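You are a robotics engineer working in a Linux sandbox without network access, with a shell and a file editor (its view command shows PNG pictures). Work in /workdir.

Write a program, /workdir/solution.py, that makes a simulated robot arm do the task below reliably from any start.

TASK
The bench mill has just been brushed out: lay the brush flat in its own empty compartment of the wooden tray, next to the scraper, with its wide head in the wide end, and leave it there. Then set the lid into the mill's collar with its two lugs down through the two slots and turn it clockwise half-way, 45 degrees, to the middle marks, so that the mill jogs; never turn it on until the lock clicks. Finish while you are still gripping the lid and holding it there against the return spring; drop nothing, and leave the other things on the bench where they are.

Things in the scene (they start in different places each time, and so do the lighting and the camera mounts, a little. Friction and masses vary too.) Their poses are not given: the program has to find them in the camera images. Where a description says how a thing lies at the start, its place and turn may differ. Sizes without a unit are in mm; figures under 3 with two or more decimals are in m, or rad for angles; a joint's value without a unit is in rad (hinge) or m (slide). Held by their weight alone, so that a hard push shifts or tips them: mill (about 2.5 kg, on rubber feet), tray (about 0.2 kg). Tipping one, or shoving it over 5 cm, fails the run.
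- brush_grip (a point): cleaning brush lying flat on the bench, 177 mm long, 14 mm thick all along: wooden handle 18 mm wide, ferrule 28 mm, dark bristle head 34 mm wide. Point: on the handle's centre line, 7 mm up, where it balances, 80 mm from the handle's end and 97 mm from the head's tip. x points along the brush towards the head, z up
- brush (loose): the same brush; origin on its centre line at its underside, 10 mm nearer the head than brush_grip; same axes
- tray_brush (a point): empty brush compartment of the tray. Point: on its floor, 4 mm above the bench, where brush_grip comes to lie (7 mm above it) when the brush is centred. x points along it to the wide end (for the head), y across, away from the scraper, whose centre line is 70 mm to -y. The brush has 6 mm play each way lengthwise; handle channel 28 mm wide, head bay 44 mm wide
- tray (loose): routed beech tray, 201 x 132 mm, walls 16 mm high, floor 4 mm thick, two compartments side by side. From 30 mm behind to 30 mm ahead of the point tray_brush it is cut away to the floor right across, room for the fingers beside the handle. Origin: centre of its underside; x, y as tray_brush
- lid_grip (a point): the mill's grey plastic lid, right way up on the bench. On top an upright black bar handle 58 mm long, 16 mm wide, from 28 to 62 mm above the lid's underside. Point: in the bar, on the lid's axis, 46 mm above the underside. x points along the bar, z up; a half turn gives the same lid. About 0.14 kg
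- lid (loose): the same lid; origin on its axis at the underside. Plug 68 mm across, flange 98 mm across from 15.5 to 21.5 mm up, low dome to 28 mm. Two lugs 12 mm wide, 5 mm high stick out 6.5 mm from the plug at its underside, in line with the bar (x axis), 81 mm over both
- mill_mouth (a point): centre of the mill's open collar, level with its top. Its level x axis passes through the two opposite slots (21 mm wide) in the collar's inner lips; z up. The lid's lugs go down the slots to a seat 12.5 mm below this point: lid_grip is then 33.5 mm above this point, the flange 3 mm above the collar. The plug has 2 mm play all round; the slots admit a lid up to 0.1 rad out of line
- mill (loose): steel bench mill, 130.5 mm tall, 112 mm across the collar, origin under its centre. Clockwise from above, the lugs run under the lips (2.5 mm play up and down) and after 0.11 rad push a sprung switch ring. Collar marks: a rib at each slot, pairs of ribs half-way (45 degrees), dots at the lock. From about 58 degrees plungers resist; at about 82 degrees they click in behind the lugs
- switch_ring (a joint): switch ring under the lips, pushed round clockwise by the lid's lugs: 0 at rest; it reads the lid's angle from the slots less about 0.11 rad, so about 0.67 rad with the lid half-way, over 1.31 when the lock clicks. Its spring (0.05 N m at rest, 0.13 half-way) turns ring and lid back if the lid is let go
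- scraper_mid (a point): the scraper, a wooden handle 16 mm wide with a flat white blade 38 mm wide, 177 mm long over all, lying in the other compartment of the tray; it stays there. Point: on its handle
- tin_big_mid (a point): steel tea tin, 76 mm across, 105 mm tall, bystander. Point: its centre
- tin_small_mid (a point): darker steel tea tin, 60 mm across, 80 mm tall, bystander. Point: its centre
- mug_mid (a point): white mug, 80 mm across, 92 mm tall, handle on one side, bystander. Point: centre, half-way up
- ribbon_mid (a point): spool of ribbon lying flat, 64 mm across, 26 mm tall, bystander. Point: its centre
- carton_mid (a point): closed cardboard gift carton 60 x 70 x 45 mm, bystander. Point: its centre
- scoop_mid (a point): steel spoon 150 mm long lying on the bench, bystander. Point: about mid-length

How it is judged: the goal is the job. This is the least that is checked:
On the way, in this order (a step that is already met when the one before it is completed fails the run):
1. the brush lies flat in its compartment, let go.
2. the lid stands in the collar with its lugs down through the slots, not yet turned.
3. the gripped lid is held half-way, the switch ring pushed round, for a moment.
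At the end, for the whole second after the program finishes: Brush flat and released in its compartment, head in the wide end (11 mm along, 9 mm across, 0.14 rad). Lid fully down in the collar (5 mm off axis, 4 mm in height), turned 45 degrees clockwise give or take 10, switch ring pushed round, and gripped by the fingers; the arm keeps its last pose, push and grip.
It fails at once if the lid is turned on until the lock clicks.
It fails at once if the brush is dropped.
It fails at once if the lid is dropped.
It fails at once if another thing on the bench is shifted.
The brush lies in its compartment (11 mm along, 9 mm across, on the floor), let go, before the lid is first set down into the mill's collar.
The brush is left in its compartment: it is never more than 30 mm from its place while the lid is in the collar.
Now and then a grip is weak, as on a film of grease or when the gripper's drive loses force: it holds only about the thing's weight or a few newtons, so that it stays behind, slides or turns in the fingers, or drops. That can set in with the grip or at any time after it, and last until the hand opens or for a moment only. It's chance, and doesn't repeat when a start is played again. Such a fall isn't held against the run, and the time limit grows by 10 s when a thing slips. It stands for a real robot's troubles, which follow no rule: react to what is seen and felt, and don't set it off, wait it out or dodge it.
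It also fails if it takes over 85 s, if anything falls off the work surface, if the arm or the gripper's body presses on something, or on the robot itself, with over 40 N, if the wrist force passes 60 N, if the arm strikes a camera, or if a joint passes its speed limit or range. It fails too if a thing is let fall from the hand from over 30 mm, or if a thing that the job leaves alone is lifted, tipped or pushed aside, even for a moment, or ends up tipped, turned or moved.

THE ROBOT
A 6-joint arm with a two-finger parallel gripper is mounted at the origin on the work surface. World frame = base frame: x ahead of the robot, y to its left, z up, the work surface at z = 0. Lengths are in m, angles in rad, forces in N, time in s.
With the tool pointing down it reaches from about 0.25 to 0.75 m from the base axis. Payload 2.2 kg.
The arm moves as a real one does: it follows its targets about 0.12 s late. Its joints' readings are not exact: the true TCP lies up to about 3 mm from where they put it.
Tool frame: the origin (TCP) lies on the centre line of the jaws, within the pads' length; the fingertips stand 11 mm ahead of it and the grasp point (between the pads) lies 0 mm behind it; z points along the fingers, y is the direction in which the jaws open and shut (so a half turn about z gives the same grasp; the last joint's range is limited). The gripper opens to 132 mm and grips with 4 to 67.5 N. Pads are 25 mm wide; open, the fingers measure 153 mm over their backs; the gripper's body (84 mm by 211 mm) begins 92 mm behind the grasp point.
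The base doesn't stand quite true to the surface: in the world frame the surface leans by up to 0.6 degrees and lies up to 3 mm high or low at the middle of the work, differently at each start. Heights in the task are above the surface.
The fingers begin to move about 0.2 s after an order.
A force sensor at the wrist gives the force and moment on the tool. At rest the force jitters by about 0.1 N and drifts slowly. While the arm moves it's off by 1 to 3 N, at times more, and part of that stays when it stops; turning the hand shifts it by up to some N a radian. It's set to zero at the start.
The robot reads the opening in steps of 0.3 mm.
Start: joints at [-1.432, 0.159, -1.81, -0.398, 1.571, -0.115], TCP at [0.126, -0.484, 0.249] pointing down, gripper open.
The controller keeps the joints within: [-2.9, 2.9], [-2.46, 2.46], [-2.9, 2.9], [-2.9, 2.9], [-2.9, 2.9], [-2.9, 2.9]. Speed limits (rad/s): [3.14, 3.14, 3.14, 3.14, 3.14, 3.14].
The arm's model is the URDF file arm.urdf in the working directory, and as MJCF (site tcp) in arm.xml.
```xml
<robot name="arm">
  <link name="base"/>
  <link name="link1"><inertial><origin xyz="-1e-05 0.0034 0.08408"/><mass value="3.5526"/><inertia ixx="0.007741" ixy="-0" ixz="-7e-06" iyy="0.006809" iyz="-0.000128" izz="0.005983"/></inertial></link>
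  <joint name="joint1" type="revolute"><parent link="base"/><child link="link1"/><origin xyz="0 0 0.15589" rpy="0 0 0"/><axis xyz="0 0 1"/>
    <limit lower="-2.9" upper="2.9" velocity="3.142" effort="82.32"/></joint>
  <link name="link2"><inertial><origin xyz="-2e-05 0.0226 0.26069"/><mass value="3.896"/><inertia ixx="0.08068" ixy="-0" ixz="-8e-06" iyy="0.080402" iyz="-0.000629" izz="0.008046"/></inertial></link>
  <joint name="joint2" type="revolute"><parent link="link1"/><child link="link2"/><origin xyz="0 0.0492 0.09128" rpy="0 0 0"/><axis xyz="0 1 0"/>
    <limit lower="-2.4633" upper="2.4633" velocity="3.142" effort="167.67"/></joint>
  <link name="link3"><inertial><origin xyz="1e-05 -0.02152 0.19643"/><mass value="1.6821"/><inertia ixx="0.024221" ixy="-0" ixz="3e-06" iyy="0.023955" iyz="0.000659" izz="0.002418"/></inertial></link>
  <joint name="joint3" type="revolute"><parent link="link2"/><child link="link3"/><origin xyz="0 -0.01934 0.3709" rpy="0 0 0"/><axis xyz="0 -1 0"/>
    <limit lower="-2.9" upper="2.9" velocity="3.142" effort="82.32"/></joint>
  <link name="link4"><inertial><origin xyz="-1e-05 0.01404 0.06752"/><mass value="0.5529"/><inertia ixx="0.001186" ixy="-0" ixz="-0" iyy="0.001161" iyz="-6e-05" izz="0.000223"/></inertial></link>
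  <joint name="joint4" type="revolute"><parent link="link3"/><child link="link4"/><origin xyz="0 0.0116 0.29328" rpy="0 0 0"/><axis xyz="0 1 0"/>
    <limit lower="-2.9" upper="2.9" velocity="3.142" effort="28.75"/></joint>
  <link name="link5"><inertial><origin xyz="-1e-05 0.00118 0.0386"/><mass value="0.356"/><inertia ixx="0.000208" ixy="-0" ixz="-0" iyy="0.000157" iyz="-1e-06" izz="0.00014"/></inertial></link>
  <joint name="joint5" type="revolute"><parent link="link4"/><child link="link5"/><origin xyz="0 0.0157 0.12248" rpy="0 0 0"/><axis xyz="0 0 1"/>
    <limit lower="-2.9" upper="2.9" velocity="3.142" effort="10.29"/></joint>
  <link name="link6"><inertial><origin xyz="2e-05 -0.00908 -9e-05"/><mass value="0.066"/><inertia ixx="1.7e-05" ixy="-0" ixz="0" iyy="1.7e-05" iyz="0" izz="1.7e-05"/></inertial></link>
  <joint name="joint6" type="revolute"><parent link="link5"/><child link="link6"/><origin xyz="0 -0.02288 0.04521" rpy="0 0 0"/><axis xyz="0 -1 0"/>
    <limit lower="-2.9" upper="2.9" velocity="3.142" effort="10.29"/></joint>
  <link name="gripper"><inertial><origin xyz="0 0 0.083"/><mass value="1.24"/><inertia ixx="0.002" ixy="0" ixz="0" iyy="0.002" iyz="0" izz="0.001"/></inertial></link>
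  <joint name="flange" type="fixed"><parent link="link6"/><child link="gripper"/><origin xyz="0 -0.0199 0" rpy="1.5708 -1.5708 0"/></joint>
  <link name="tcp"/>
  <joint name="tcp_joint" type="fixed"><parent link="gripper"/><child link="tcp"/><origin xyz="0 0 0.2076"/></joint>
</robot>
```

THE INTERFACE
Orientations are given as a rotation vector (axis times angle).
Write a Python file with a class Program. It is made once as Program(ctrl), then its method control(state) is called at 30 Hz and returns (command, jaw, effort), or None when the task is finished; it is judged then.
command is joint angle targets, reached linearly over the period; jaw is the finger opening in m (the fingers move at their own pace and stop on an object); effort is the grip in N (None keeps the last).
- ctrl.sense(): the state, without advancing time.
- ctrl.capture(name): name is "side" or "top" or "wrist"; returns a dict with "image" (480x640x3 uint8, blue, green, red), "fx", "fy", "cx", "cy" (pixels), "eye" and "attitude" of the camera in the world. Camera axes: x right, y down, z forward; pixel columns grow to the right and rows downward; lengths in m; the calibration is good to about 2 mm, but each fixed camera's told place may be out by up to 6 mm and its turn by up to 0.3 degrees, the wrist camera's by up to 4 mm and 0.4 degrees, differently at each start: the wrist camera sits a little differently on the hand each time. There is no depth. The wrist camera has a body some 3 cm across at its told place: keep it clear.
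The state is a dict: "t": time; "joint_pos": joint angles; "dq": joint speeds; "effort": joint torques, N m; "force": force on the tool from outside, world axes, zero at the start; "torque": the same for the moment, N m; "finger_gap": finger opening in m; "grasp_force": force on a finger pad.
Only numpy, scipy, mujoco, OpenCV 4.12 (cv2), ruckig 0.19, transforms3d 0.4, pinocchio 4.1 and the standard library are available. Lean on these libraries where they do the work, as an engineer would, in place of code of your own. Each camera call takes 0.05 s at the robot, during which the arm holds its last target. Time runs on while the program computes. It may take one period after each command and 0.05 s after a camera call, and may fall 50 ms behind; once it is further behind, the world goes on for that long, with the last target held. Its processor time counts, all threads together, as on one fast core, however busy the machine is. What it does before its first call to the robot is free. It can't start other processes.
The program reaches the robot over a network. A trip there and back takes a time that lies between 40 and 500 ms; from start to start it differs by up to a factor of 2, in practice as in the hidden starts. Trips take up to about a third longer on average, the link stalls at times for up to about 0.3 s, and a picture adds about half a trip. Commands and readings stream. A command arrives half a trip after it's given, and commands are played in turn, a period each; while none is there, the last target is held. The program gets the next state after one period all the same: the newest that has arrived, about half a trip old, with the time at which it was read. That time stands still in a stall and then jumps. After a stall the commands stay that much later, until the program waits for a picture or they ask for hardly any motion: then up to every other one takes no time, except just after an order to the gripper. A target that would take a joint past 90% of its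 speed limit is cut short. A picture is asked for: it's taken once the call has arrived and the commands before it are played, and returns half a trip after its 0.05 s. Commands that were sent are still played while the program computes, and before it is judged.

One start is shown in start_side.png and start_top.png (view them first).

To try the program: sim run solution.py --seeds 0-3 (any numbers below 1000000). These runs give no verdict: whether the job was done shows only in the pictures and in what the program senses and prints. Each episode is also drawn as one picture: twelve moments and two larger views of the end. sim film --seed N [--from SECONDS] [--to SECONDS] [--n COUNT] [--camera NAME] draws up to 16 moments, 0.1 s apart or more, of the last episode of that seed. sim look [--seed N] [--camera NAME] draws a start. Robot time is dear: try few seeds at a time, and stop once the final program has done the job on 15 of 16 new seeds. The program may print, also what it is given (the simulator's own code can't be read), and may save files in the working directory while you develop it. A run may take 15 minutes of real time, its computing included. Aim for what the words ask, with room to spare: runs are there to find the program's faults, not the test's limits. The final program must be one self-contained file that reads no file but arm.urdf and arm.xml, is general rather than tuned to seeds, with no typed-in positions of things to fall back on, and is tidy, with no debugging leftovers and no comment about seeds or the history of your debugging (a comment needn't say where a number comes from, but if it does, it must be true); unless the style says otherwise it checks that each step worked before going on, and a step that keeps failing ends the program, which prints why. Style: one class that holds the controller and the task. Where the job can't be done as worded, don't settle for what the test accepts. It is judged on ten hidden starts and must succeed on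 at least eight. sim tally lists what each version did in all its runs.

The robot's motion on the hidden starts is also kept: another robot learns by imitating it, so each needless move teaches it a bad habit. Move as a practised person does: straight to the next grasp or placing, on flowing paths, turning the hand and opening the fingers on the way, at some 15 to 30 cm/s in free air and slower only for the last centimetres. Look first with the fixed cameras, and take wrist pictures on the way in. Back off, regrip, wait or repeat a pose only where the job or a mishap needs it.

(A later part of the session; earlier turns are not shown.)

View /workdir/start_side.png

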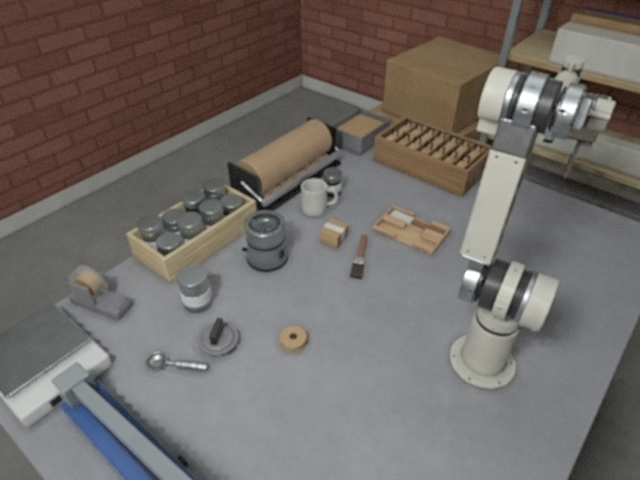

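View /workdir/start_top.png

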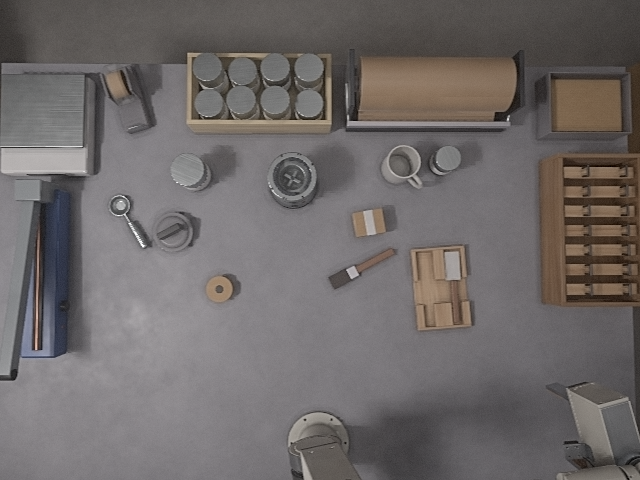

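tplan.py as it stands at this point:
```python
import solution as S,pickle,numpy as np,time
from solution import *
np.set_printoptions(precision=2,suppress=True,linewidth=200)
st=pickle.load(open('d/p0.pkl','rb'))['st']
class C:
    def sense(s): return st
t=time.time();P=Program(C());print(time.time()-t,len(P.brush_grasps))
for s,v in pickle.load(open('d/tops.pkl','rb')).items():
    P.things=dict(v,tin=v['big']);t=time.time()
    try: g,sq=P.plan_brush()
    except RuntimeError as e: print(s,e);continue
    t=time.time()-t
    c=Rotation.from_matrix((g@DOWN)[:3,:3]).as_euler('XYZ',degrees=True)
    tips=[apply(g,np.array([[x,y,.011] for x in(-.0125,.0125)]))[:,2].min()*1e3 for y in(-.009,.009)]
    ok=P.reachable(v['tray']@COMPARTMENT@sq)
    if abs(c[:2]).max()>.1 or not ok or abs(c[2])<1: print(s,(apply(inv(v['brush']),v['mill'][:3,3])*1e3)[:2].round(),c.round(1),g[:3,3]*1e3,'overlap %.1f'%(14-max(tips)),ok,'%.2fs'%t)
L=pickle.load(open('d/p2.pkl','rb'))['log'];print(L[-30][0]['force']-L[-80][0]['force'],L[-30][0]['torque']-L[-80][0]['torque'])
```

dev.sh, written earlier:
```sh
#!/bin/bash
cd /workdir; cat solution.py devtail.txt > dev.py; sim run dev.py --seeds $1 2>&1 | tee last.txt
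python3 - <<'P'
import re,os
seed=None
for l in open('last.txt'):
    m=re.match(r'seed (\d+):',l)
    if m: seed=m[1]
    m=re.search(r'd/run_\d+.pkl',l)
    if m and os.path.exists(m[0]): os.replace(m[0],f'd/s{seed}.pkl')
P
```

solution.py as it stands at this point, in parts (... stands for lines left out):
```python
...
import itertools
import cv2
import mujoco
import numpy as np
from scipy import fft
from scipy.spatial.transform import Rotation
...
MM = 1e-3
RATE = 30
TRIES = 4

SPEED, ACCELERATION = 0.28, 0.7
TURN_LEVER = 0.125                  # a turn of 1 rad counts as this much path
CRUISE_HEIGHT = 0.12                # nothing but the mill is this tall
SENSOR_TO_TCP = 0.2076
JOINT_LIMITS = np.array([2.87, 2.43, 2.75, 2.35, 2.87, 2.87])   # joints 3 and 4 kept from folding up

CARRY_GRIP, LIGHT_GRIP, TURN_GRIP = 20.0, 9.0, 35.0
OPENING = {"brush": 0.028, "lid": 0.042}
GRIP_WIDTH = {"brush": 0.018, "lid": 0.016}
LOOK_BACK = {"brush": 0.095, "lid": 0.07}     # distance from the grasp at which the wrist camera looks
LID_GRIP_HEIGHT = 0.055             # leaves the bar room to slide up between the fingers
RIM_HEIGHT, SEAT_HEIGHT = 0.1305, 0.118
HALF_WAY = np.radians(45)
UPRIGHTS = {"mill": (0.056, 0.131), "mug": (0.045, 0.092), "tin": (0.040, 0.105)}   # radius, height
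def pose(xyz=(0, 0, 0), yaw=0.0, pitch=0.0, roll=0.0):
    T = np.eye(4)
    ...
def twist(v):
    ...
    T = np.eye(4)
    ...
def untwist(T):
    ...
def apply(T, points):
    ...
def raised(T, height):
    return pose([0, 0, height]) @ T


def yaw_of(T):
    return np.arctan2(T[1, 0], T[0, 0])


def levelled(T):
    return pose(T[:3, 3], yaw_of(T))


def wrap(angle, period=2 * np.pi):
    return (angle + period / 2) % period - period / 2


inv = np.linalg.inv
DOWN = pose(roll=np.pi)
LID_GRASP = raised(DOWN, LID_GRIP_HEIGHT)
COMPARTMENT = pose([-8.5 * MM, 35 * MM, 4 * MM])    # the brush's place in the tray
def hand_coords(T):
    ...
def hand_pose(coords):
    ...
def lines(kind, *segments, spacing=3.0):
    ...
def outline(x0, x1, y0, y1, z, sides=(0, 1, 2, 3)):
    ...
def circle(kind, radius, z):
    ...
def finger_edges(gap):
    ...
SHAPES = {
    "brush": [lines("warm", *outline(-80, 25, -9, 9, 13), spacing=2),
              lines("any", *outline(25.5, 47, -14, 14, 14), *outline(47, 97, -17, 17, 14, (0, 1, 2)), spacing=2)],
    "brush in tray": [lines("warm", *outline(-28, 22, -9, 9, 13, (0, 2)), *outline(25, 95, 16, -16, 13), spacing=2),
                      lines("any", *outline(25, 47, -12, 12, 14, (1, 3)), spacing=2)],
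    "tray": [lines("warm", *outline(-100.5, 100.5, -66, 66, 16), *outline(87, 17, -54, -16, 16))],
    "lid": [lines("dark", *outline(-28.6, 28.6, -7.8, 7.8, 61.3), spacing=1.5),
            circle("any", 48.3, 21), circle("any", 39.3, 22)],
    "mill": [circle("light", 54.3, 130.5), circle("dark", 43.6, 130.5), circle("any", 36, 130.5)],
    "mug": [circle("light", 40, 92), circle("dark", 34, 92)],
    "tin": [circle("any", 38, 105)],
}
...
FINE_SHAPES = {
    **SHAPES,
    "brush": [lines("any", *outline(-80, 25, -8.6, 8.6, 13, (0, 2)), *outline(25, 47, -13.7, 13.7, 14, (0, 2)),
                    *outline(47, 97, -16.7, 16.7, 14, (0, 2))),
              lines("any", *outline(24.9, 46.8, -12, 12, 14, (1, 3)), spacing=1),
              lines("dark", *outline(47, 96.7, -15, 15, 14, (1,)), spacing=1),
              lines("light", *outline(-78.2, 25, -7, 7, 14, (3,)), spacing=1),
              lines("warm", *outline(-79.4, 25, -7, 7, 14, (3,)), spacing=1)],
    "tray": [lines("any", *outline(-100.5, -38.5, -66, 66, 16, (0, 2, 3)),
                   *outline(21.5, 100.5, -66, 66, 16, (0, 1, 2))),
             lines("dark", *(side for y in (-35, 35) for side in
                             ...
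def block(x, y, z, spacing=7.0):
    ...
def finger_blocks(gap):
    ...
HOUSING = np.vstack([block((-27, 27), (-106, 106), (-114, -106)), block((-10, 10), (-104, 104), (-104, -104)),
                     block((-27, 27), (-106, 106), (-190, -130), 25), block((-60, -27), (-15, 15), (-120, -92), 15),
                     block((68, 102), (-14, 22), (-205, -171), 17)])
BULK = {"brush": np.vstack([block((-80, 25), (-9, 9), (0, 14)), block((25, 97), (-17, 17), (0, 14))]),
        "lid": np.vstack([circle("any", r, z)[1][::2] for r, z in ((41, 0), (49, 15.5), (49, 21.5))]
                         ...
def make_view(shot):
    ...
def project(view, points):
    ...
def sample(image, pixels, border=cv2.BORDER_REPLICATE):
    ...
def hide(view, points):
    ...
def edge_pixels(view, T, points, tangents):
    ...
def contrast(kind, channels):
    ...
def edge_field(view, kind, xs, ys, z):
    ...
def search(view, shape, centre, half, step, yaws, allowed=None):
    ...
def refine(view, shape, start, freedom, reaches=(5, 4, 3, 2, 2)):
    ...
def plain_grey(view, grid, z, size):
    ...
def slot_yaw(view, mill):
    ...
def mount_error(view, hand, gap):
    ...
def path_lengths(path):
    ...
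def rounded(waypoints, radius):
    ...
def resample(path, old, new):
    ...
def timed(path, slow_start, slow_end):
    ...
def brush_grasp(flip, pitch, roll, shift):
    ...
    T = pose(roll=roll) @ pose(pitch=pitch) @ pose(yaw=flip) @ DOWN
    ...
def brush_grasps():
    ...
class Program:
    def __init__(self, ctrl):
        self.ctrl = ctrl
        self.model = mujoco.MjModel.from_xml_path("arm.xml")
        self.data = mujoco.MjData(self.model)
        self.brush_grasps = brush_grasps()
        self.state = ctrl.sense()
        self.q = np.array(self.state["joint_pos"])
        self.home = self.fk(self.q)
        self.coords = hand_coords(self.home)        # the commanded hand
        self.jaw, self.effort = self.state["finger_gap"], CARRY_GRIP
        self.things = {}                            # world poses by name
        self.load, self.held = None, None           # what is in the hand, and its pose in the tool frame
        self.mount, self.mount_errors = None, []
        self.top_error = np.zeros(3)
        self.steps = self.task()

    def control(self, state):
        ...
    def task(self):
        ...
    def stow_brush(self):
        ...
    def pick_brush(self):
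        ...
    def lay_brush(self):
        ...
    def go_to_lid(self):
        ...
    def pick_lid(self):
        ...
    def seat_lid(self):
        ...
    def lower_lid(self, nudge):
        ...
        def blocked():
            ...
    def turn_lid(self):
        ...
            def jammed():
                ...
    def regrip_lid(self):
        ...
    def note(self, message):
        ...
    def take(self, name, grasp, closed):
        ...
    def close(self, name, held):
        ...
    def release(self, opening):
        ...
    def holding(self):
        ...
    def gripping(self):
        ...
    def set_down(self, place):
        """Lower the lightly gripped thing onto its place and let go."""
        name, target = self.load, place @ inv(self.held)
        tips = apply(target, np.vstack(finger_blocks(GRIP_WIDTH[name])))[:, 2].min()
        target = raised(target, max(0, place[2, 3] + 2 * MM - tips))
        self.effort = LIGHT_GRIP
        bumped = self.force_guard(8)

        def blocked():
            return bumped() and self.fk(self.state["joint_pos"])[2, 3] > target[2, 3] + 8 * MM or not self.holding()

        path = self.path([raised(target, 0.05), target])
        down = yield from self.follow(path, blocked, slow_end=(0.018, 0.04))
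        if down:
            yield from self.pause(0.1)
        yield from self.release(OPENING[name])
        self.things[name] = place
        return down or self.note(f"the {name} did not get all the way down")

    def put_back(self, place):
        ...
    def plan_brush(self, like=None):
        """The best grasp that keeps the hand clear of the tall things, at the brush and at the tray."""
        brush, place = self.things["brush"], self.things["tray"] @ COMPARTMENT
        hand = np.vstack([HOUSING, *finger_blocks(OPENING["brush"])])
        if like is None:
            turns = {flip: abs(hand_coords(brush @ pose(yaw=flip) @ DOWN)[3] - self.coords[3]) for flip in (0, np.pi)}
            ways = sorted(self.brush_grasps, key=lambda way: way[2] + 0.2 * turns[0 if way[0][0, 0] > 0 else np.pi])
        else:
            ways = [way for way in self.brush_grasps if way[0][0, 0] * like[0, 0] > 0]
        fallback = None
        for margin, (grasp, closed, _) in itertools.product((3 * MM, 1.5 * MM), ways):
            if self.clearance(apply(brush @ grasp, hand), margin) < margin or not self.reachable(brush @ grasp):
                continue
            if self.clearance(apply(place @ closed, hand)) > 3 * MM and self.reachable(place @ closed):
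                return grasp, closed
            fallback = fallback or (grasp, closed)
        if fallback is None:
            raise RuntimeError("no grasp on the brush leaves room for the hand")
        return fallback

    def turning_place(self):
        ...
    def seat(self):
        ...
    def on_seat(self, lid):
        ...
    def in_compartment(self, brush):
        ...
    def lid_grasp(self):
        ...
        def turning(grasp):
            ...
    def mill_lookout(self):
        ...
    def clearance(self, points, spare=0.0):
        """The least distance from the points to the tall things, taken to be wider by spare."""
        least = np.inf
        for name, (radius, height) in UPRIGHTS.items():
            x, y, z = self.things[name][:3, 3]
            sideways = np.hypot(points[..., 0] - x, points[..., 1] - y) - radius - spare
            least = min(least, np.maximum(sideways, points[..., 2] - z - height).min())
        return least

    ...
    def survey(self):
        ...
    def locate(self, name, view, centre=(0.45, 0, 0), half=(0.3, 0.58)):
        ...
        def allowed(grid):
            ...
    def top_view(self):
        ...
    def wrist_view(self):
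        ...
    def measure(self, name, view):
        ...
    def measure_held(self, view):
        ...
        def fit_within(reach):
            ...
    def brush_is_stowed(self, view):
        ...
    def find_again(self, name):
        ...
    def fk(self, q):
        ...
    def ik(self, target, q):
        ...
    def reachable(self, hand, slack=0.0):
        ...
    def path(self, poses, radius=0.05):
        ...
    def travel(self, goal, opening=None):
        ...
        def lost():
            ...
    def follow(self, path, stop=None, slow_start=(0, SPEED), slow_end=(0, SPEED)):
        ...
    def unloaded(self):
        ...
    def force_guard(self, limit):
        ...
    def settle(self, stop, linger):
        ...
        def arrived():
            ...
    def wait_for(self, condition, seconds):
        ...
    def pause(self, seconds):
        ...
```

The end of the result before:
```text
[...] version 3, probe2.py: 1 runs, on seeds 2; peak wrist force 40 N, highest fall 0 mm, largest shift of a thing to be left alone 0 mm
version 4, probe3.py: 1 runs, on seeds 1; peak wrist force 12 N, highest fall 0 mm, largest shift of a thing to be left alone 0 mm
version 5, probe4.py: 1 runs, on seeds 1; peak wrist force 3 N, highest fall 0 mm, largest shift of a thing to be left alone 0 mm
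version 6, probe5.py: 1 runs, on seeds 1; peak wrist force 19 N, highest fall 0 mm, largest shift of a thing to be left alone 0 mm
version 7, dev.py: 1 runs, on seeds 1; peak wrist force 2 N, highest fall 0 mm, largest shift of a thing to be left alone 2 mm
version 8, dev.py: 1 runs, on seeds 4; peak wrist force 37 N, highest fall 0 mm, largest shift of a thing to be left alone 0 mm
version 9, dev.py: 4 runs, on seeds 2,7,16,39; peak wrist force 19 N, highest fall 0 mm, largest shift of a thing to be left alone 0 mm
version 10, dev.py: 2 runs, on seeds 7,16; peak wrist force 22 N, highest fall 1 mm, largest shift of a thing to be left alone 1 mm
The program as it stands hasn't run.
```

```bash
cd /workdir && cat -n solution.py | sed -n 800,1000p; python3 tplan.py
```

```text
   800	            return False
   801	        if not self.top_error.any():
   802	            self.top_error = found[:3, 3] - rough[:3, 3]
   803	            self.things = {other: pose(self.top_error) @ T for other, T in self.things.items()}
   804	        self.things[name] = found
   805	        return True
   806	
   807	    def measure_held(self, view):
   808	        """See how the load lies in the fingers, then mask it. Returns whether it was seen.
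   809	        Of the brush only a slide along it matters: the tray's floor will push it level and back up."""
   810	        shape, brush = FINE_SHAPES[self.load], self.load == "brush"
   811	        local = dict(view, camera=inv(view["hand"] @ self.held) @ view["camera"])
   812	
   813	        def fit_within(reach):
   814	            start, _ = max((search(local, shape, np.array([0, 0, slide * MM]), (reach, MM), 1.25 * MM, [0])
   815	                            for slide in ((0, -3, -6) if brush else (0, -5, -10, -15, 5, 10, 15))),
   816	                           key=lambda result: result[1])
   817	            return refine(local, shape, start, [(0.02 if brush else 3) * MM, 0.5 * MM, 3 * MM, 0.1 * brush, 0, 0])
   818	
   819	        found, fit = fit_within(0.0)
   820	        if fit < 0.7:
   821	            found, fit = max((found, fit), fit_within(0.025), key=lambda result: result[1] + 0.1 * (result[0] is found))
   822	        hide(view, apply(view["hand"] @ self.held @ found, BULK[self.load]))
   823	        if fit > 0.5:
   824	            self.held = self.held @ (pose([found[0, 3], 0, 0]) if brush else found)
   825	        return fit > 0.5
   826	
   827	    def brush_is_stowed(self, view):
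   828	        """Check in a top picture that the brush lies in its compartment."""
   829	        tray = self.things["tray"]
   830	        tray, _ = search(view, FINE_SHAPES["tray"], tray[:3, 3], (0.015, 0.015), 0.002, [yaw_of(tray)])
   831	        tray, _ = refine(view, FINE_SHAPES["tray"], tray, [3 * MM, 3 * MM, 0, 0, 0, 0.03], (2, 2, 1.5))
   832	        place = tray @ COMPARTMENT
   833	        brush, score = search(view, SHAPES["brush in tray"], place[:3, 3], (0.015, 0.015), 1.5 * MM, [yaw_of(place)])
   834	        return score > 0.45 and self.in_compartment(self.things["tray"] @ inv(tray) @ brush)
   835	
   836	    def find_again(self, name):
   837	        """After a mishap: look from the wrist, then from the top, then from the top with the arm aside."""
   838	        self.jaw, self.load = OPENING[name], None
   839	        floor = self.things["tray"][2, 3]
   840	        over_mill = np.linalg.norm(self.coords[:2] - self.things["mill"][:2, 3]) < 0.12
   841	        height = max(self.coords[2], (0.24 if over_mill and name == "lid" else 0.13))
   842	        yield from self.follow(self.path([raised(hand_pose(self.coords), height - self.coords[2])]))
   843	        yield from self.pause(0.3)
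   844	        for camera in ("wrist", "top", "aside"):
   845	            if camera == "aside":
   846	                yield from self.travel(self.home)
   847	            if camera == "wrist":
   848	                view = self.wrist_view()
   849	                results = [self.locate(name, view, (*self.coords[:2], floor), (0.2, 0.2))]
   850	            else:
   851	                view = self.top_view()
   852	                if name == "brush" and self.brush_is_stowed(view):
   853	                    self.things[name] = self.things["tray"] @ COMPARTMENT
   854	                    return
   855	                results = [self.locate(name, view, (0.45, 0, floor))]
   856	            if name == "lid":
   857	                results += [search(view, SHAPES[name], self.things["mill"][:3, 3] + [0, 0, z], (0.04, 0.04), 0.002,
   858	                                   np.radians(np.arange(0, 180, 10))) for z in (SEAT_HEIGHT, RIM_HEIGHT)]
   859	            found, score = max(results, key=lambda result: result[1])
   860	            if score > (0.45 if camera == "aside" else 0.58):
   861	                self.things[name] = found
   862	                return
   863	        raise RuntimeError(f"cannot find the {name} lying so that it can be picked up")
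   864	
   865	    # ------------------------------------------------------------ moving
   866	
   867	    def fk(self, q):
   868	        self.data.qpos[:] = q
   869	        mujoco.mj_kinematics(self.model, self.data)
   870	        T = np.eye(4)
   871	        T[:3, :3], T[:3, 3] = self.data.site("tcp").xmat.reshape(3, 3), self.data.site("tcp").xpos
   872	        return T
   873	
   874	    def ik(self, target, q):
   875	        """Joint angles near q that put the hand at the target, or None."""
   876	        J = np.zeros((6, 6))
   877	        for _ in range(25):
   878	            T = self.fk(q)
   879	            error = np.r_[target[:3, 3] - T[:3, 3], Rotation.from_matrix(target[:3, :3] @ T[:3, :3].T).as_rotvec()]
   880	            if abs(error).max() < 1e-5:
   881	                return q
   882	            mujoco.mj_comPos(self.model, self.data)
   883	            mujoco.mj_jacSite(self.model, self.data, J[:3], J[3:], self.model.site("tcp").id)
   884	            step = np.linalg.solve(J.T @ J + 1e-6 * np.eye(6), J.T @ error)
   885	            q = q + step * min(1, 0.5 / abs(step).max())
   886	        return None
   887	
   888	    def reachable(self, hand, slack=0.0):
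   889	        base = np.arctan2(hand[1, 3], hand[0, 3]) - 0.1
   890	        q = self.ik(hand, np.array([base, 0.6, -1.8, -0.8, np.pi / 2, base - hand_coords(hand)[3]]))
   891	        return q is not None and (abs(q) < JOINT_LIMITS + slack).all() and q[2] < -0.7
   892	
   893	    def path(self, poses, radius=0.05):
   894	        return rounded([self.coords] + [hand_coords(T) for T in poses], radius)
   895	
   896	    def travel(self, goal, opening=None):
   897	        """Go to a pose in an arc just high enough to pass over everything. False if the load is lost."""
   898	        start = hand_pose(self.coords)
   899	        body = np.vstack([HOUSING[::2], *finger_blocks(max(self.jaw, 0.02, opening or 0))]
   900	                         + ([apply(self.held, BULK[self.load])] if self.load else []))
   901	        margin = min(0.015, *(self.clearance(apply(T, body)) - MM for T in (start, goal)))
   902	        for height in CRUISE_HEIGHT + np.arange(0, 0.1, 0.015):
   903	            tops = [raised(T, max(0, height - apply(T, body)[:, 2].min())) for T in (start, goal)]
   904	            path = self.path(tops + [goal], radius=0.07)
   905	            if self.clearance(np.array([apply(hand_pose(c), body) for c in path[::15]])) > margin:
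   906	                break
   907	
   908	        def lost():
   909	            if opening and self.coords[2] > start[2, 3] + 0.03:
   910	                self.jaw = opening
   911	            return self.load is not None and not self.holding()
   912	
   913	        arrived = yield from self.follow(path, lost, slow_start=(0.012, 0.07))
   914	        self.jaw = opening or self.jaw
   915	        yield from self.pause(0.17)     # the arm trails its target, and a picture follows
   916	        return arrived
   917	
   918	    def follow(self, path, stop=None, slow_start=(0, SPEED), slow_end=(0, SPEED)):
   919	        """Move along a path. If stop() turns true, brake along it and return False."""
   920	        ticks = timed(path, slow_start, slow_end)
   921	        at, rate, stopped = 0.0, 1.0, False
   922	        while at < len(ticks) - 1 and rate > 0:
   923	            stopped = stopped or (stop is not None and stop())
   924	            if stopped:
   925	                speed = path_lengths(ticks[int(at):int(at) + 2])[0] * RATE
   926	                rate = max(0.0, rate - 2 * ACCELERATION / RATE / (speed + 1e-6))
   927	            at += rate
   928	            self.coords = resample(ticks, np.arange(len(ticks)), [at])[0]
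   929	            q = self.ik(hand_pose(self.coords), self.q)
   930	            if q is None:
   931	                raise RuntimeError("the path leaves the arm's reach")
   932	            self.q = q
   933	            yield
   934	        return not stopped
   935	
   936	    def unloaded(self):
   937	        """The commanded hand at the height where it really is, so that it no longer presses down."""
   938	        return raised(hand_pose(self.coords), self.fk(self.state["joint_pos"])[2, 3] - self.coords[2])
   939	
   940	    def force_guard(self, limit):
   941	        before = self.state["force"]
   942	        return lambda: np.linalg.norm(self.state["force"] - before) > limit
   943	
   944	    def settle(self, stop, linger):
   945	        """Wait until the readings show the arm at rest on its target and linger, unless stop() turns true."""
   946	        def arrived():
   947	            error = untwist(inv(hand_pose(self.coords)) @ self.fk(self.state["joint_pos"]))
   948	            return (np.linalg.norm(error * np.repeat([1, TURN_LEVER], 3)) < 3 * MM
   949	                    and abs(self.state["dq"]).max() < 0.03)
   950	
   951	        yield from self.wait_for(lambda: stop() or arrived(), 1.2)
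   952	        yield from self.wait_for(stop, linger)
   953	
   954	    def wait_for(self, condition, seconds):
   955	        for _ in range(round(seconds * RATE)):
   956	            if condition():
   957	                return True
   958	            yield
   959	        return False
   960	
   961	    def pause(self, seconds):
   962	        for _ in range(round(seconds * RATE)):
   963	            yield
3.968693971633911 2970
2 [ -19. -132.] [ -9.   0. 180.] [ 8.    1.22 16.7 ] overlap 6.8 True 0.42s
4 [-18. -99.] [-10.  15. 180.] [ 7.42  1.92 19.9 ] overlap 6.2 True 0.58s
14 [  79. -114.] [ -1.  -5. 180.] [-0.06  0.1  14.47] overlap 11.4 True 0.02s
16 [-28. 103.] [  7.  20. 180.] [ 7.27 -1.29 19.49] overlap 7.9 True 0.44s
17 [ -29. -157.] [ -2.  15. 180.] [ 0.13  0.27 16.71] overlap 10.8 True 0.04s
18 [-114. -115.] [-0.  0.  0.] [ 0.  -0.  13.5] overlap 11.5 True 0.01s
19 [ -26. -100.] [-0. 30.  0.] [ 7.15 -0.   18.28] overlap 11.5 True 0.54s
20 [  -6. -142.] [ -9.   0. 180.] [-0.    1.22 16.7 ] overlap 6.8 True 0.27s
23 [  -4. -124.] [-10.  -5. 180.] [ 0.01  1.61 18.12] overlap 6.2 True 0.39s
29 [-98. 123.] [-0.  0.  0.] [ 0.  -0.  13.5] overlap 11.5 True 0.02s
30 [ -32. -154.] [ -3.  15. 180.] [ 0.04  0.43 17.12] overlap 10.2 True 0.06s
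31 [-176.  121.] [-0.  0.  0.] [ 0.  -0.  13.5] overlap 11.5 True 0.02s
34 [ -30. -104.] [ -7.  20. 180.] [ 7.27  1.29 19.49] overlap 7.9 True 0.40s
35 [ -33. -134.] [ -6.  15. 180.] [-0.09  0.98 18.35] overlap 8.5 True 0.17s
36 [ -60. -133.] [  0.  15. 180.] [ 0.18 -0.   16.36] overlap 11.5 True 0.03s
37 [  37. -148.] [  0. -20. 180.] [-0.03 -0.   17.11] overlap 11.5 True 0.07s
39 [ 5. 86.] [ 11. -35. 180.] [-6.12 -2.64 22.56] overlap 5.6 True 0.93s
41 [   0. -126.] [-10.   0. 180.] [-0.    1.43 17.09] overlap 6.2 True 0.48s
42 [-213.  -21.] [-0.  0.  0.] [ 0.  -0.  13.5] overlap 11.5 True 0.02s
43 [-183.   16.] [-0.  0.  0.] [ 0.  -0.  13.5] overlap 11.5 True 0.02s
45 [  23. -161.] [ -4.   0. 180.] [-0.    0.4  14.68] overlap 9.7 True 0.03s
48 [ -23. -120.] [ -9.  10. 180.] [-0.08  1.53 18.68] overlap 6.8 True 0.35s
50 [ -54. -133.] [ -1.  15. 180.] [ 0.12  0.13 16.29] overlap 11.4 True 0.05s
52 [  62. -154.] [  0.  -5. 180.] [-0.04 -0.   14.55] overlap 11.5 True 0.02s
53 [  27. -135.] [ -6. -15. 180.] [ 0.09  0.98 18.35] overlap 8.5 True 0.17s
55 [-48.  99.] [  7.  15. 180.] [-0.22 -1.2  18.74] overlap 7.9 True 0.36s
58 [  66. -143.] [ -1.  -5. 180.] [-0.06  0.1  14.47] overlap 11.4 True 0.02s
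[-16.28   0.54  35.86] [0.66 3.93 0.25]
```

```bash
cd /workdir && python3 - <<'P'
s=open('solution.py').read()
def rep(a,b):
    global s
    assert s.count(a)==1,a
    s=s.replace(a,b)
rep("20.0, 9.0, 35.0","20.0, 7.0, 35.0")
rep('''def levelled(T):
    return pose(T[:3, 3], yaw_of(T))


''','')
rep('''        self.brush_grasps = brush_grasps()
''','''        self.brush_grasps = brush_grasps()
        self.housings = np.array([apply(grasp, HOUSING[::7]) for grasp, _, _ in self.brush_grasps])
''')
rep('''        if like is None:
            turns = {flip: abs(hand_coords(brush @ pose(yaw=flip) @ DOWN)[3] - self.coords[3]) for flip in (0, np.pi)}
            ways = sorted(self.brush_grasps, key=lambda way: way[2] + 0.2 * turns[0 if way[0][0, 0] > 0 else np.pi])
        else:
            ways = [way for way in self.brush_grasps if way[0][0, 0] * like[0, 0] > 0]
''','''        ways = list(itertools.compress(self.brush_grasps, self.clearance(apply(brush, self.housings)) > 3 * MM))
        if like is None:
            turns = [abs(hand_coords(brush @ pose(yaw=flip) @ DOWN)[3] - self.coords[3]) for flip in (0, np.pi)]
            ways.sort(key=lambda way: way[2] + 0.2 * turns[int(way[0][0, 0] < 0)])
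        else:
            ways.sort(key=lambda way: way[0][0, 0] * like[0, 0] < 0)
''')
rep('''        """The least distance from the points to the tall things, taken to be wider by spare."""
''','''        """The least distance from each set of points to the tall things, taken to be wider by spare."""
''')
rep("least = min(least, np.maximum(sideways, points[..., 2] - z - height).min())","least = np.minimum(least, np.maximum(sideways, points[..., 2] - z - height).min(-1))")
rep("for c in path[::15]])) > margin:","for c in path[::15]])).min() > margin:")
rep("target = raised(target, max(0, place[2, 3] + 2 * MM - tips))","target = raised(target, max(MM, place[2, 3] + 3 * MM - tips))")
open('solution.py','w').write(s)
P
python3 tplan.py; python3 -c "
from solution import *
print(len(HOUSING))"
```

```text
3.66571307182312 2970
2 [ -19. -132.] [ -9.   0. 180.] [ 8.    1.22 16.7 ] overlap 6.8 True 0.21s
4 [-18. -99.] [-10.  15. 180.] [ 7.42  1.92 19.9 ] overlap 6.2 True 0.14s
14 [  79. -114.] [ -1.  -5. 180.] [-0.06  0.1  14.47] overlap 11.4 True 0.09s
16 [-28. 103.] [  7.  20. 180.] [ 7.27 -1.29 19.49] overlap 7.9 True 0.14s
17 [ -29. -157.] [ -2.  15. 180.] [ 0.13  0.27 16.71] overlap 10.8 True 0.09s
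18 [-114. -115.] [-0.  0.  0.] [ 0.  -0.  13.5] overlap 11.5 True 0.09s
19 [ -26. -100.] [-0. 30.  0.] [ 7.15 -0.   18.28] overlap 11.5 True 0.19s
20 [  -6. -142.] [ -9.   0. 180.] [-0.    1.22 16.7 ] overlap 6.8 True 0.10s
23 [  -4. -124.] [-10.  -5. 180.] [ 0.01  1.61 18.12] overlap 6.2 True 0.09s
29 [-98. 123.] [-0.  0.  0.] [ 0.  -0.  13.5] overlap 11.5 True 0.07s
30 [ -32. -154.] [ -3.  15. 180.] [ 0.04  0.43 17.12] overlap 10.2 True 0.07s
31 [-176.  121.] [-0.  0.  0.] [ 0.  -0.  13.5] overlap 11.5 True 0.07s
34 [ -30. -104.] [ -7.  20. 180.] [ 7.27  1.29 19.49] overlap 7.9 True 0.09s
35 [ -33. -134.] [ -6.  15. 180.] [-0.09  0.98 18.35] overlap 8.5 True 0.08s
36 [ -60. -133.] [  0.  15. 180.] [ 0.18 -0.   16.36] overlap 11.5 True 0.07s
37 [  37. -148.] [  0. -20. 180.] [-0.03 -0.   17.11] overlap 11.5 True 0.08s
39 [ 5. 86.] [ 11. -35. 180.] [-6.12 -2.64 22.56] overlap 5.6 True 0.08s
41 [   0. -126.] [-10.   0. 180.] [-0.    1.43 17.09] overlap 6.2 True 0.10s
42 [-213.  -21.] [-0.  0.  0.] [ 0.  -0.  13.5] overlap 11.5 True 0.09s
43 [-183.   16.] [-0.  0.  0.] [ 0.  -0.  13.5] overlap 11.5 True 0.09s
45 [  23. -161.] [ -4.   0. 180.] [-0.    0.4  14.68] overlap 9.7 True 0.08s
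48 [ -23. -120.] [ -9.  10. 180.] [-0.08  1.53 18.68] overlap 6.8 True 0.10s
50 [ -54. -133.] [ -1.  15. 180.] [ 0.12  0.13 16.29] overlap 11.4 True 0.07s
52 [  62. -154.] [  0.  -5. 180.] [-0.04 -0.   14.55] overlap 11.5 True 0.08s
53 [  27. -135.] [ -6. -15. 180.] [ 0.09  0.98 18.35] overlap 8.5 True 0.08s
55 [-48.  99.] [  7.  15. 180.] [-0.22 -1.2  18.74] overlap 7.9 True 0.17s
58 [  66. -143.] [ -1.  -5. 180.] [-0.06  0.1  14.47] overlap 11.4 True 0.09s
[-16.28   0.54  35.86] [0.66 3.93 0.25]
1220
```

```bash
cd /workdir && python3 - <<'P'
s=open('solution.py').read()
s=s.replace("            ways.sort(key=lambda way: way[0][0, 0] * like[0, 0] < 0)\n","            ways = [way for way in ways if way[0][0, 0] * like[0, 0] > 0]\n")
open('solution.py','w').write(s)
P
./dev.sh 16,39,19,41; python3 rep.py 16 39 19 41
```

```text
seed 16: ran (27.92 s, 0.77 s of it while the program computed)
  peaks (forces smoothed over 0.04 s; joint_speed as a share of its limit): {'wrist_N': 10.58, 'joint_speed': 0.41}
  printed:
    26.4 s: holding the lid half-way against 0.23 N m
    d/run_4179835.pkl
seed 39: ran (28.21 s, 0.47 s of it while the program computed)
  peaks (forces smoothed over 0.04 s; joint_speed as a share of its limit): {'wrist_N': 18.3, 'joint_speed': 0.65}
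  printed:
    26.5 s: holding the lid half-way against 0.26 N m
    d/run_4223619.pkl
seed 19: ran (40.48 s, 0.72 s of it while the program computed)
  peaks (forces smoothed over 0.04 s; joint_speed as a share of its limit): {'wrist_N': 17.57, 'joint_speed': 0.5}
  printed:
    15.0 s: the brush had slipped in the fingers
    38.9 s: holding the lid half-way against 0.31 N m
    d/run_4413778.pkl
seed 41: ran (27.87 s, 0.47 s of it while the program computed)
  peaks (forces smoothed over 0.04 s; joint_speed as a share of its limit): {'wrist_N': 16.21, 'joint_speed': 0.48}
  printed:
    26.2 s: holding the lid half-way against 0.25 N m
    d/run_4191641.pkl
seed 16 drawn, picture: /workdir/pics/film_18_16.png
seed 19 drawn, picture: /workdir/pics/film_18_19.png
seed 39 drawn, picture: /workdir/pics/film_18_39.png
seed 41 drawn, picture: /workdir/pics/film_18_41.png
4 run
== seed 16 mount [array([-2.2, -1.4, -3. ]), array([-1.8, -1.5, -3.3]), array([-2. , -1.5, -2.4])] top [ 1.3  5.4 -0.6] []
    brush2 z-0.6 f0.93 | brush3 z-1.5 f0.64 x-0.0 y-0.0 | brush3 z1.5 f0.90 x-1.3 y-0.0 | tray3 z2.6 f0.96 | tray4 z2.6 f1.00 | lid5 z-0.6 f0.83 | lid6 z1.2 f0.79 x0.5 y0.2 | mill6 z2.2 f0.82 | stow [0.75] | top [('tray', 0.92), ('mill', 0.87), ('mug', 0.87), ('brush', 0.79), ('lid', 0.63), ('tin', 0.95)]
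    pick_brush/travel 4.6s F[2 2 2] | pick_brush/take 2.2s F[1 2 0] | lay_brush/travel 3.8s F[-4  0 -2] gap17.8-17.8 | lay_brush/set_down 2.3s F[-1  2  1] | go_to_lid/travel 4.0s F[ 3 -2  0] | pick_lid/take 2.5s F[ 1 -1  1] | seat_lid/travel 2.1s F[ 1 -1 -4] | seat_lid/lower_lid 2.7s F[-4  0 11] dev1.6 touch+2.5 | turn_lid 1.9s F[ 5 -2  0] |  0.0s F[0 0 0]
== seed 39 mount [array([ 1.4,  0.8, -0.9]), array([ 1.8,  0.8, -1.2]), array([ 1.6,  0.9, -1.1])] top [-3.7 -0.9  0.5] []
    brush2 z0.5 f0.80 | brush3 z-0.2 f0.51 x0.0 y-1.6 | brush3 z-6.6 f0.60 x11.2 y-0.4 | tray3 z-5.0 f0.90 | tray4 z-5.0 f0.99 | lid5 z2.5 f0.82 | lid6 z-0.6 f0.75 x0.0 y0.1 | mill6 z-0.7 f0.85 | stow [0.84] | top [('tray', 0.93), ('mill', 0.93), ('mug', 0.91), ('brush', 0.8), ('lid', 0.59), ('tin', 0.97)]
    pick_brush/travel 4.5s F[2 3 1] | pick_brush/take 2.1s F[ 3 -1  2] | lay_brush/travel 3.6s F[ 2  4 -1] gap17.5-17.5 | lay_brush/set_down 2.3s F[0 2 6] | go_to_lid/travel 3.8s F[-2 -1  2] | pick_lid/take 2.6s F[-2 -1 -4] | seat_lid/travel 2.6s F[-1  0 -4] | seat_lid/lower_lid 2.7s F[-4  2 13] dev2.2 touch+3.3 | turn_lid 1.9s F[ 1 -4  7] |  0.0s F[0 0 0]
== seed 19 mount [array([-0.7, -3. , -0.7]), array([-0.4, -2.9, -1.1]), array([-0.4, -2.9, -1.1]), array([-0.4, -2.9, -1.1]), array([-0.4, -3. , -1.1])] top [-7.7 -5.4 -1.8] [(392, 'the brush had slipped in the fingers')]
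    brush2 z-1.8 f0.68 | brush3 z0.1 f0.41 x0.0 y-0.1 | brush3 z-0.4 f0.50 x-1.2 y-0.1 | brush4 z-1.8 f0.39 | brush5 z-0.9 f0.78 | brush6 z-0.2 f0.64 x0.0 y-0.1 | brush6 z-3.9 f0.76 x-3.7 y0.5 | tray6 z-2.1 f0.80 | tray7 z-2.1 f0.99 | lid8 z-1.5 f0.77 | lid9 z0.6 f0.72 x0.4 y0.8 | mill9 z-0.2 f0.82 | stow [0.65] | top [('tray', 0.92), ('mill', 0.89), ('mug', 0.93), ('brush', 0.81), ('lid', 0.53), ('tin', 0.95)]
    pick_brush/travel 4.8s F[-1 -3 -2] | pick_brush/take 2.2s F[-1  1  2] | lay_brush/travel 3.1s F[-3  0 -1] gap17.8-17.8 | lay_brush/put_back/travel 3.2s F[ 2 -3 -1] | lay_brush/put_back/set_down 1.6s F[ 0 -1  2] | find_again 1.2s F[ 1  1 -2] | pick_brush/travel 1.6s F[ 2  1 -3] | pick_brush/take 2.2s F[ 1 -2  1] | lay_brush/travel 3.1s F[-1 -1 -3] gap17.8-17.8 | lay_brush/set_down 2.2s F[-2  1 -3] | go_to_lid/travel 3.5s F[-1  3  0] | pick_lid/take 2.4s F[-2 -1  1] | seat_lid/travel 2.0s F[0 6 0] | seat_lid/lower_lid 2.6s F[-6  1 14] dev2.0 touch+4.7 | turn_lid 2.8s F[7 2 1] |  0.0s F[0 0 0]
== seed 41 mount [array([ 1.9, -0.6, -4.3]), array([ 2.3, -0.7, -4. ]), array([ 2. , -0.8, -3.1])] top [ 1.8 -3.5  1.1] []
    brush2 z1.1 f0.97 | brush3 z-0.8 f0.68 x-0.0 y-0.8 | brush3 z-2.7 f0.59 x1.3 y-0.9 | tray3 z2.6 f0.95 | tray4 z2.6 f1.00 | lid5 z-1.2 f0.84 | lid6 z-1.5 f0.66 x-0.1 y0.3 | lid6 z-1.5 f0.66 x-0.1 y0.3 | mill6 z0.3 f0.91 | stow [0.79] | top [('tray', 0.92), ('mill', 0.87), ('mug', 0.92), ('brush', 0.81), ('lid', 0.6), ('tin', 0.89)]
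    pick_brush/travel 4.3s F[-1 -4 -1] | pick_brush/take 2.5s F[ 0  1 -2] | lay_brush/travel 2.9s F[ 2 -1 -3] gap18.3-18.3 | lay_brush/set_down 2.4s F[-2  0  5] | go_to_lid/travel 3.8s F[ 2 -2  4] | pick_lid/take 2.6s F[ 1 -1  2] | seat_lid/travel 2.0s F[-1  0 -5] | seat_lid/lower_lid 2.8s F[-4  0 15] dev2.1 touch+7.1 | turn_lid 2.8s F[ 8  5 -3] |  0.0s F[0 0 0]
```

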